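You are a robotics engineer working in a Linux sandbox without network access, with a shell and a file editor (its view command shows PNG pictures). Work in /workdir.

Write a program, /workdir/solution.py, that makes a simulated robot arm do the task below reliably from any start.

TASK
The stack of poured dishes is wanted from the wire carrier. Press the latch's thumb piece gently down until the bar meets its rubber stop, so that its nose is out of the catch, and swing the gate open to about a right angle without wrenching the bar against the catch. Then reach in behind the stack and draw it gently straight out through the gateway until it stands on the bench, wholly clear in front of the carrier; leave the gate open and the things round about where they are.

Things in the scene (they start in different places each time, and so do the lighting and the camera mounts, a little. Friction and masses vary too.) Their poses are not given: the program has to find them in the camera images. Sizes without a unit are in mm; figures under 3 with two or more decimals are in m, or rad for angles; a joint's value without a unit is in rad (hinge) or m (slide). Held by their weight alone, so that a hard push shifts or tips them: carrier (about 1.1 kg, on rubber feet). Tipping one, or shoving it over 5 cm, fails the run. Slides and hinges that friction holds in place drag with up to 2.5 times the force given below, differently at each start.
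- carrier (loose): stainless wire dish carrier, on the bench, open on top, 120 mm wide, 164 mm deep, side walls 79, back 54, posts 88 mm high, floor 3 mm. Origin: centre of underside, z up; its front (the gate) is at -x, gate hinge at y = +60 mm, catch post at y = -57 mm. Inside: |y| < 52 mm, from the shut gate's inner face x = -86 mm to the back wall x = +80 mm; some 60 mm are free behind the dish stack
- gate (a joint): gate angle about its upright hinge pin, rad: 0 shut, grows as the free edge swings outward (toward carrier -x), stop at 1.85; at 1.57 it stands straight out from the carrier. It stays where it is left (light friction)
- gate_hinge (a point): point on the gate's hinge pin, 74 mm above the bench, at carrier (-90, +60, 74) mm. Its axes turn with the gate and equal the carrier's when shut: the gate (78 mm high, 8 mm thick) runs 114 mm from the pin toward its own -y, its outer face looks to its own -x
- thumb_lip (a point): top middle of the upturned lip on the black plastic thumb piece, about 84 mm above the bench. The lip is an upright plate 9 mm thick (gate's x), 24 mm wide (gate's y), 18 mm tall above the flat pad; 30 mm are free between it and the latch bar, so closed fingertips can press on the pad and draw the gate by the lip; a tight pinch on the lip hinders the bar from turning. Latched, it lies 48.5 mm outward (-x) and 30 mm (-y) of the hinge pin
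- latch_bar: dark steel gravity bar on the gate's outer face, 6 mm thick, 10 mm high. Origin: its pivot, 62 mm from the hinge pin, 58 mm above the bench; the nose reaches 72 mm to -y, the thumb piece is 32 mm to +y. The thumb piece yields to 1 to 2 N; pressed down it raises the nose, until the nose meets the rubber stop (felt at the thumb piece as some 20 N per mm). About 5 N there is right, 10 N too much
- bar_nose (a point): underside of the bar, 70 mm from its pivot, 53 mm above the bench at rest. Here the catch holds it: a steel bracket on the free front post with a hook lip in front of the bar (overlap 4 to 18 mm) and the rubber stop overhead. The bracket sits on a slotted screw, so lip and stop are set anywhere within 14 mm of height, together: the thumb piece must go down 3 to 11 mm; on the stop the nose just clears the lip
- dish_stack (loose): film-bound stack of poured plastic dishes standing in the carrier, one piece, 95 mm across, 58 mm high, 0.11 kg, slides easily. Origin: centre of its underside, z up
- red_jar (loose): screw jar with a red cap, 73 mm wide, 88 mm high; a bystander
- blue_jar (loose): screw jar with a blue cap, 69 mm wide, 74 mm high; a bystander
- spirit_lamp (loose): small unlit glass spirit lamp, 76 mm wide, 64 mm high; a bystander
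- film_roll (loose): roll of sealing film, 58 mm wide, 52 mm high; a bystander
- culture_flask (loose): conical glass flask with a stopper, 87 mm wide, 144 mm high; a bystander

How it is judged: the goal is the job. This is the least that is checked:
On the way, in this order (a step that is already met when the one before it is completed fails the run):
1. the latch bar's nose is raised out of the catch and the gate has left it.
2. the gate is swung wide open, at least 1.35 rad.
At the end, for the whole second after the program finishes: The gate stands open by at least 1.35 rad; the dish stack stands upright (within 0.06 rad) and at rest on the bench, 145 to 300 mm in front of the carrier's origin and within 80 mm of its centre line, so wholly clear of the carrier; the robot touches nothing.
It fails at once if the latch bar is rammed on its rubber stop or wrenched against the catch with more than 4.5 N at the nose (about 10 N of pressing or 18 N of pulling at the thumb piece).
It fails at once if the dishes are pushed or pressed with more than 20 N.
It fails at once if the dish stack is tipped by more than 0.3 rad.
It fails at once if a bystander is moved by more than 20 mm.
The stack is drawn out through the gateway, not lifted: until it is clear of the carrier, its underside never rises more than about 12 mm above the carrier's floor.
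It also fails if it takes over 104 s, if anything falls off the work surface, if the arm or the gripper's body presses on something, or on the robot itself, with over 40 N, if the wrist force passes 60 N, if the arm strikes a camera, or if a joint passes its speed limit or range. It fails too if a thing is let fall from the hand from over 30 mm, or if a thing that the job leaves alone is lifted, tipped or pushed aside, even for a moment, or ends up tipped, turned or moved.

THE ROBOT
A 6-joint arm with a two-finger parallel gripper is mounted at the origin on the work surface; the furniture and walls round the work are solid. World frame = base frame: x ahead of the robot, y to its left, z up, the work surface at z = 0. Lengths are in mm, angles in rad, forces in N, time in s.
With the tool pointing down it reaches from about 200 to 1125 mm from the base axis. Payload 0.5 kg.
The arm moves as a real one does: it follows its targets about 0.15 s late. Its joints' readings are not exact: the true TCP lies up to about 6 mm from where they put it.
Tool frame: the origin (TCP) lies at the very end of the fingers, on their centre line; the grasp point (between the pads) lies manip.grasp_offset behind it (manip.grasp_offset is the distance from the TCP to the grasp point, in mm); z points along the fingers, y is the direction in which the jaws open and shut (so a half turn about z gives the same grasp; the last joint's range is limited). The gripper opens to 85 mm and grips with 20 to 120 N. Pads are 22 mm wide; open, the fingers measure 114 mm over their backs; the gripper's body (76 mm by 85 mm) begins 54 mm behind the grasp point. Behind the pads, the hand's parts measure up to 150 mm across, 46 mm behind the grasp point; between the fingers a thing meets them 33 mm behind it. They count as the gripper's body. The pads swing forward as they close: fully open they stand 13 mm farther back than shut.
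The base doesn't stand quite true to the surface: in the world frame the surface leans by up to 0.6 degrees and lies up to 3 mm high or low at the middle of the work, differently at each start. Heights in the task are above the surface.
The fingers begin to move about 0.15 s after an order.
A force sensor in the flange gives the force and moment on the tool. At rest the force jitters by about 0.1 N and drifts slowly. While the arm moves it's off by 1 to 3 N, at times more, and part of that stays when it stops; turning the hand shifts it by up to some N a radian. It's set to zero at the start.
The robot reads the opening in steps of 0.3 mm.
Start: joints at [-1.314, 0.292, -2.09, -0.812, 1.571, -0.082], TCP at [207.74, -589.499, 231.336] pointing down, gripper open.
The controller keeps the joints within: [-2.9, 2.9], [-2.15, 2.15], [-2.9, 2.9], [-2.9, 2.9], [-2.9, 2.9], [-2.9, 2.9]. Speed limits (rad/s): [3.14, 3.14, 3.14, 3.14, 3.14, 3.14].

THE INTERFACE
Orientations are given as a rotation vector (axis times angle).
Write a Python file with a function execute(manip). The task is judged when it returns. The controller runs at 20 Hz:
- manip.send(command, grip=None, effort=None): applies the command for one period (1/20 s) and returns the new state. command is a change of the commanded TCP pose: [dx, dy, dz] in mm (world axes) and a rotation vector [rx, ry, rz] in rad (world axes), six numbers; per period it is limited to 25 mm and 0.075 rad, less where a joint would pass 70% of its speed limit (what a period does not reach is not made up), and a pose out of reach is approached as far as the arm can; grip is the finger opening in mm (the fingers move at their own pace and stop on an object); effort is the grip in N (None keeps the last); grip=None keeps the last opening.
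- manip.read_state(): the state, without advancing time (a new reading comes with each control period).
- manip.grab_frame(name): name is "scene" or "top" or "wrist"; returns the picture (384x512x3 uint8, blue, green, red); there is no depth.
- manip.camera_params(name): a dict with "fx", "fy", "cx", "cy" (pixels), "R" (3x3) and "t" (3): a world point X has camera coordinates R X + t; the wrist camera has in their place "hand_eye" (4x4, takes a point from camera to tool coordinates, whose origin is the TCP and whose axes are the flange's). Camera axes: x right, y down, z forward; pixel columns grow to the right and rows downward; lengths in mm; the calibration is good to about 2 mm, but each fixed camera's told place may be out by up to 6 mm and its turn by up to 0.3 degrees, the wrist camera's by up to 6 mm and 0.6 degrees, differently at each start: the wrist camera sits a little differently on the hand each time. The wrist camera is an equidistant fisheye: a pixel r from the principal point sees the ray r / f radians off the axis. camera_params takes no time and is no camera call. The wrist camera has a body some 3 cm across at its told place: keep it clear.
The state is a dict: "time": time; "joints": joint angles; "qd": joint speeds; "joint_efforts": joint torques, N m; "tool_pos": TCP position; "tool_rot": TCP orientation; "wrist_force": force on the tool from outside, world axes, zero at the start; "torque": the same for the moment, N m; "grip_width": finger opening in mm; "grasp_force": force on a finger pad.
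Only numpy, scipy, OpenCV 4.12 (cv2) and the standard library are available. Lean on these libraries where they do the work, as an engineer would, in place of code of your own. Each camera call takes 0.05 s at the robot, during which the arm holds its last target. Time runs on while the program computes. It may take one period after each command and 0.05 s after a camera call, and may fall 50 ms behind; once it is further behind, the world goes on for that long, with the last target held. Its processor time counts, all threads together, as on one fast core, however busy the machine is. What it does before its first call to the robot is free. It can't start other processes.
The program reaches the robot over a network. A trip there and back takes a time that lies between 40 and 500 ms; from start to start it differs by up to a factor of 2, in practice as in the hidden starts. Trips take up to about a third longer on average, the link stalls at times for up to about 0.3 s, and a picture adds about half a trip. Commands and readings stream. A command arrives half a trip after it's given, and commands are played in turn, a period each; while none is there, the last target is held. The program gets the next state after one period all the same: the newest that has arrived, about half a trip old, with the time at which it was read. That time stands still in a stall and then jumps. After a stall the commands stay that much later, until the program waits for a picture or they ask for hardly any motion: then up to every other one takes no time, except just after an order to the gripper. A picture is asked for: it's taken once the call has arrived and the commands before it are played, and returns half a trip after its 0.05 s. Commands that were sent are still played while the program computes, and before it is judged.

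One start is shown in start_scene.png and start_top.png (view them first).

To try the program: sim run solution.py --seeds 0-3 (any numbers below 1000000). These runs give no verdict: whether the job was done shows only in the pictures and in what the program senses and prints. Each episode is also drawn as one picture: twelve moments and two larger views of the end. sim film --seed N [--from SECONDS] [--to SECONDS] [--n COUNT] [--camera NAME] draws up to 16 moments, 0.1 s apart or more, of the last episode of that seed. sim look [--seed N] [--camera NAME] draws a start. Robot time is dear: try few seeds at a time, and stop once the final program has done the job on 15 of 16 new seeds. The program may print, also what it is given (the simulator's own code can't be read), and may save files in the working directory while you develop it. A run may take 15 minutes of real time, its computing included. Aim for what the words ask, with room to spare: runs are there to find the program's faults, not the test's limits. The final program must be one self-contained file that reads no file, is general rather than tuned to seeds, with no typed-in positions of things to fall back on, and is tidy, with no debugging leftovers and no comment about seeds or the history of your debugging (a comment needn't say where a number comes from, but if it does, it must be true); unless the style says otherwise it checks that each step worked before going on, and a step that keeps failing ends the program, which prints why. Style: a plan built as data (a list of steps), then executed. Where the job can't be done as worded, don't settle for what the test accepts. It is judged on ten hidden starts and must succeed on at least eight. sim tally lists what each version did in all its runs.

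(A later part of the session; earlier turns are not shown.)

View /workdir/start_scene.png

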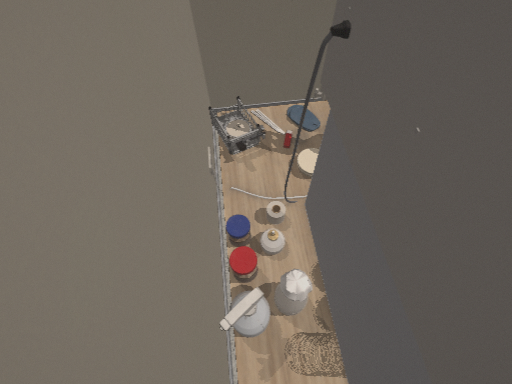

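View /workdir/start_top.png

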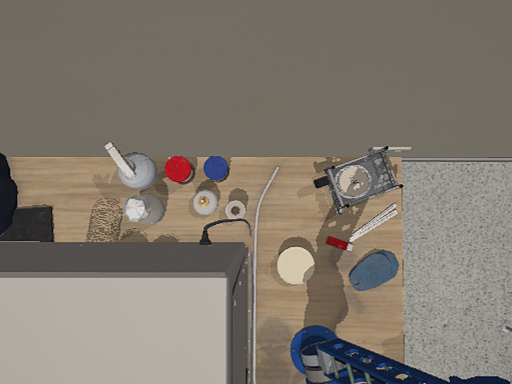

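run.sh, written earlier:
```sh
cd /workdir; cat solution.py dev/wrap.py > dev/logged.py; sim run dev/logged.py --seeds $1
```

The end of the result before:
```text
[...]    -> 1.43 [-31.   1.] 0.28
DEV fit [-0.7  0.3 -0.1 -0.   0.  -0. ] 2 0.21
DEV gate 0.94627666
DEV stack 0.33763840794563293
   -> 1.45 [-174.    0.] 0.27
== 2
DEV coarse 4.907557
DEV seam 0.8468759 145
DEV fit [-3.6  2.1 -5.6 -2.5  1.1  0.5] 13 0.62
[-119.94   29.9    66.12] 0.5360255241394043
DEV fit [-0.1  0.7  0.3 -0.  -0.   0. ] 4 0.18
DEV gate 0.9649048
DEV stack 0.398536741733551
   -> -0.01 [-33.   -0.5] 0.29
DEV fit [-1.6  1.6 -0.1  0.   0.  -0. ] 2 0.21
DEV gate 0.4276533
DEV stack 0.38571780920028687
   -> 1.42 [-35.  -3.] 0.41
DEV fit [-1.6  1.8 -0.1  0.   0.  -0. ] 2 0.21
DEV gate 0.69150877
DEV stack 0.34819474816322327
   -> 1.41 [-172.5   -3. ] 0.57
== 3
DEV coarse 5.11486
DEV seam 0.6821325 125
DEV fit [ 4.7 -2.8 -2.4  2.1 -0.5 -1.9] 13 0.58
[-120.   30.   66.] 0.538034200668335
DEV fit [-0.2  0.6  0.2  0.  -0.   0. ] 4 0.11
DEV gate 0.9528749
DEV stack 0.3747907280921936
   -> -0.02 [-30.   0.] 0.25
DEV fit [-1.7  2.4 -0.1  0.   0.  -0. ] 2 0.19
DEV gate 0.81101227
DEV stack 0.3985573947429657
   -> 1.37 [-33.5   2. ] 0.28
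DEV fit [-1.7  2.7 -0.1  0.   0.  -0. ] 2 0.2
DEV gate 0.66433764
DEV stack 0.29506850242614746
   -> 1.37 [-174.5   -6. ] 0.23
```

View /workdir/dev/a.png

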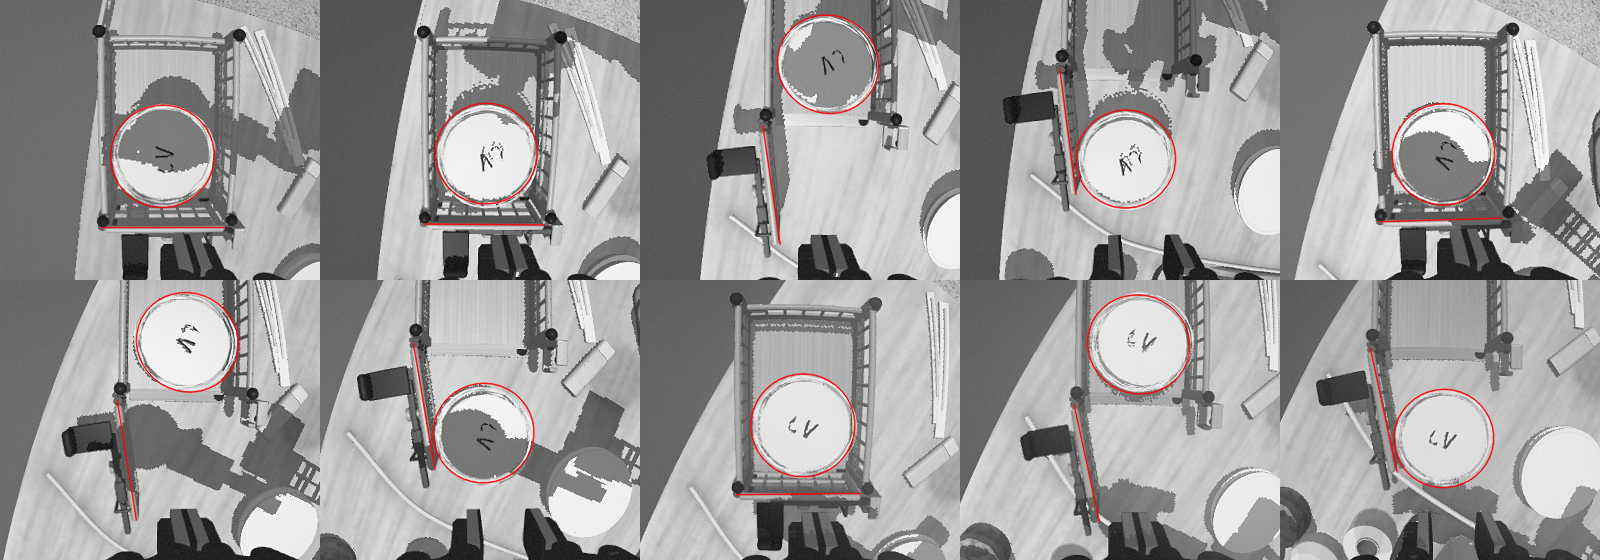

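```bash
cd /workdir; sed -i 's/angle=1.64/angle=1.70/' solution.py; sh dev/run.sh 7,11,12 | grep -v "DEV [0-9]"
```

```text
seed 7: ran (70.41 s, 1.29 s of it while the program computed)
  peaks (forces smoothed over 0.04 s; joint_speed as a share of its limit): {'wrist_N': 6.27, 'joint_speed': 0.4}
  printed:
    DEV coarse 4.95331
    DEV seam 0.812408 146
    DEV fit [-1.7 -2.1 -2.6  0.6  1.4 -1.2] 13 0.63
    DEV press 5.883511363522022 59.87500000000021
    DEV relief 5.356758154979815
    DEV fit [-1.3  1.2 -0.   0.  -0.  -0. ] 2 0.01
    DEV gate 0.5547118
    DEV stack 0.362675279378891
    DEV seen 1.679999999999999 [-33.5   2.5]
    DEV fit [-0.   0.8 -0.   0.   0.  -0. ] 2 0.0
    DEV gate 0.6758375
    DEV stack 0.30056139826774597
    DEV seen 1.659999999999999 [-174.     2.5]
    Done: the gate is open by 1.66 rad and the stack stands 174 mm in front of the carrier's origin.
    saved 4
seed 11: ran (72.45 s, 1.05 s of it while the program computed)
  peaks (forces smoothed over 0.04 s; joint_speed as a share of its limit): {'wrist_N': 7.28, 'joint_speed': 0.4}
  printed:
    DEV coarse 5.2
    DEV seam 0.99531126 111
    DEV fit [-2.8  9.5 -4.  -2.1 -2.4 -5.5] 14 0.59
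    DEV press 5.3495569742818425 58.400000000000475
    DEV relief 5.259758679933366
    DEV fit [-6.6  3.8 -0.2  0.   0.  -0. ] 3 0.17
    DEV gate 1.1126645
    DEV stack 0.3605806529521942
    DEV seen 1.609999999999999 [-33.5   2.5]
    DEV fit [-0.   0.5 -0.1  0.   0.  -0. ] 2 0.19
    DEV gate 1.1544907
    DEV stack 0.3146965503692627
    DEV seen 1.619999999999999 [-171.5    2. ]
    Done: the gate is open by 1.62 rad and the stack stands 172 mm in front of the carrier's origin.
    saved 6
seed 12: ran (72.02 s, 1.18 s of it while the program computed)
  peaks (forces smoothed over 0.04 s; joint_speed as a share of its limit): {'wrist_N': 7.56, 'joint_speed': 0.4}
  printed:
    DEV coarse 5.0671663
    DEV seam 0.85022736 155
    DEV fit [ 5.5 -3.1 -0.  -1.7  2.3  2.2] 13 0.57
    DEV press 5.4149749852319875 58.52499999999913
    DEV relief 5.009335278924818
    DEV fit [-3.7  5.1 -0.1  0.   0.  -0. ] 2 0.19
    DEV gate 0.8388362
    DEV stack 0.2434472292661667
    DEV seen 1.689999999999999 [-36.  -2.]
    DEV fit [ 0.  -0.3 -0.1 -0.   0.  -0. ] 2 0.09
    DEV gate 0.73894596
    DEV stack 0.23473523557186127
    DEV seen 1.649999999999999 [-173.5    1.5]
    Done: the gate is open by 1.65 rad and the stack stands 174 mm in front of the carrier's origin.
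    saved 5
seed 7 drawn, picture: /workdir/pics/film_9_7.png
seed 11 drawn, picture: /workdir/pics/film_9_11.png
seed 12 drawn, picture: /workdir/pics/film_9_12.png
3 run
```

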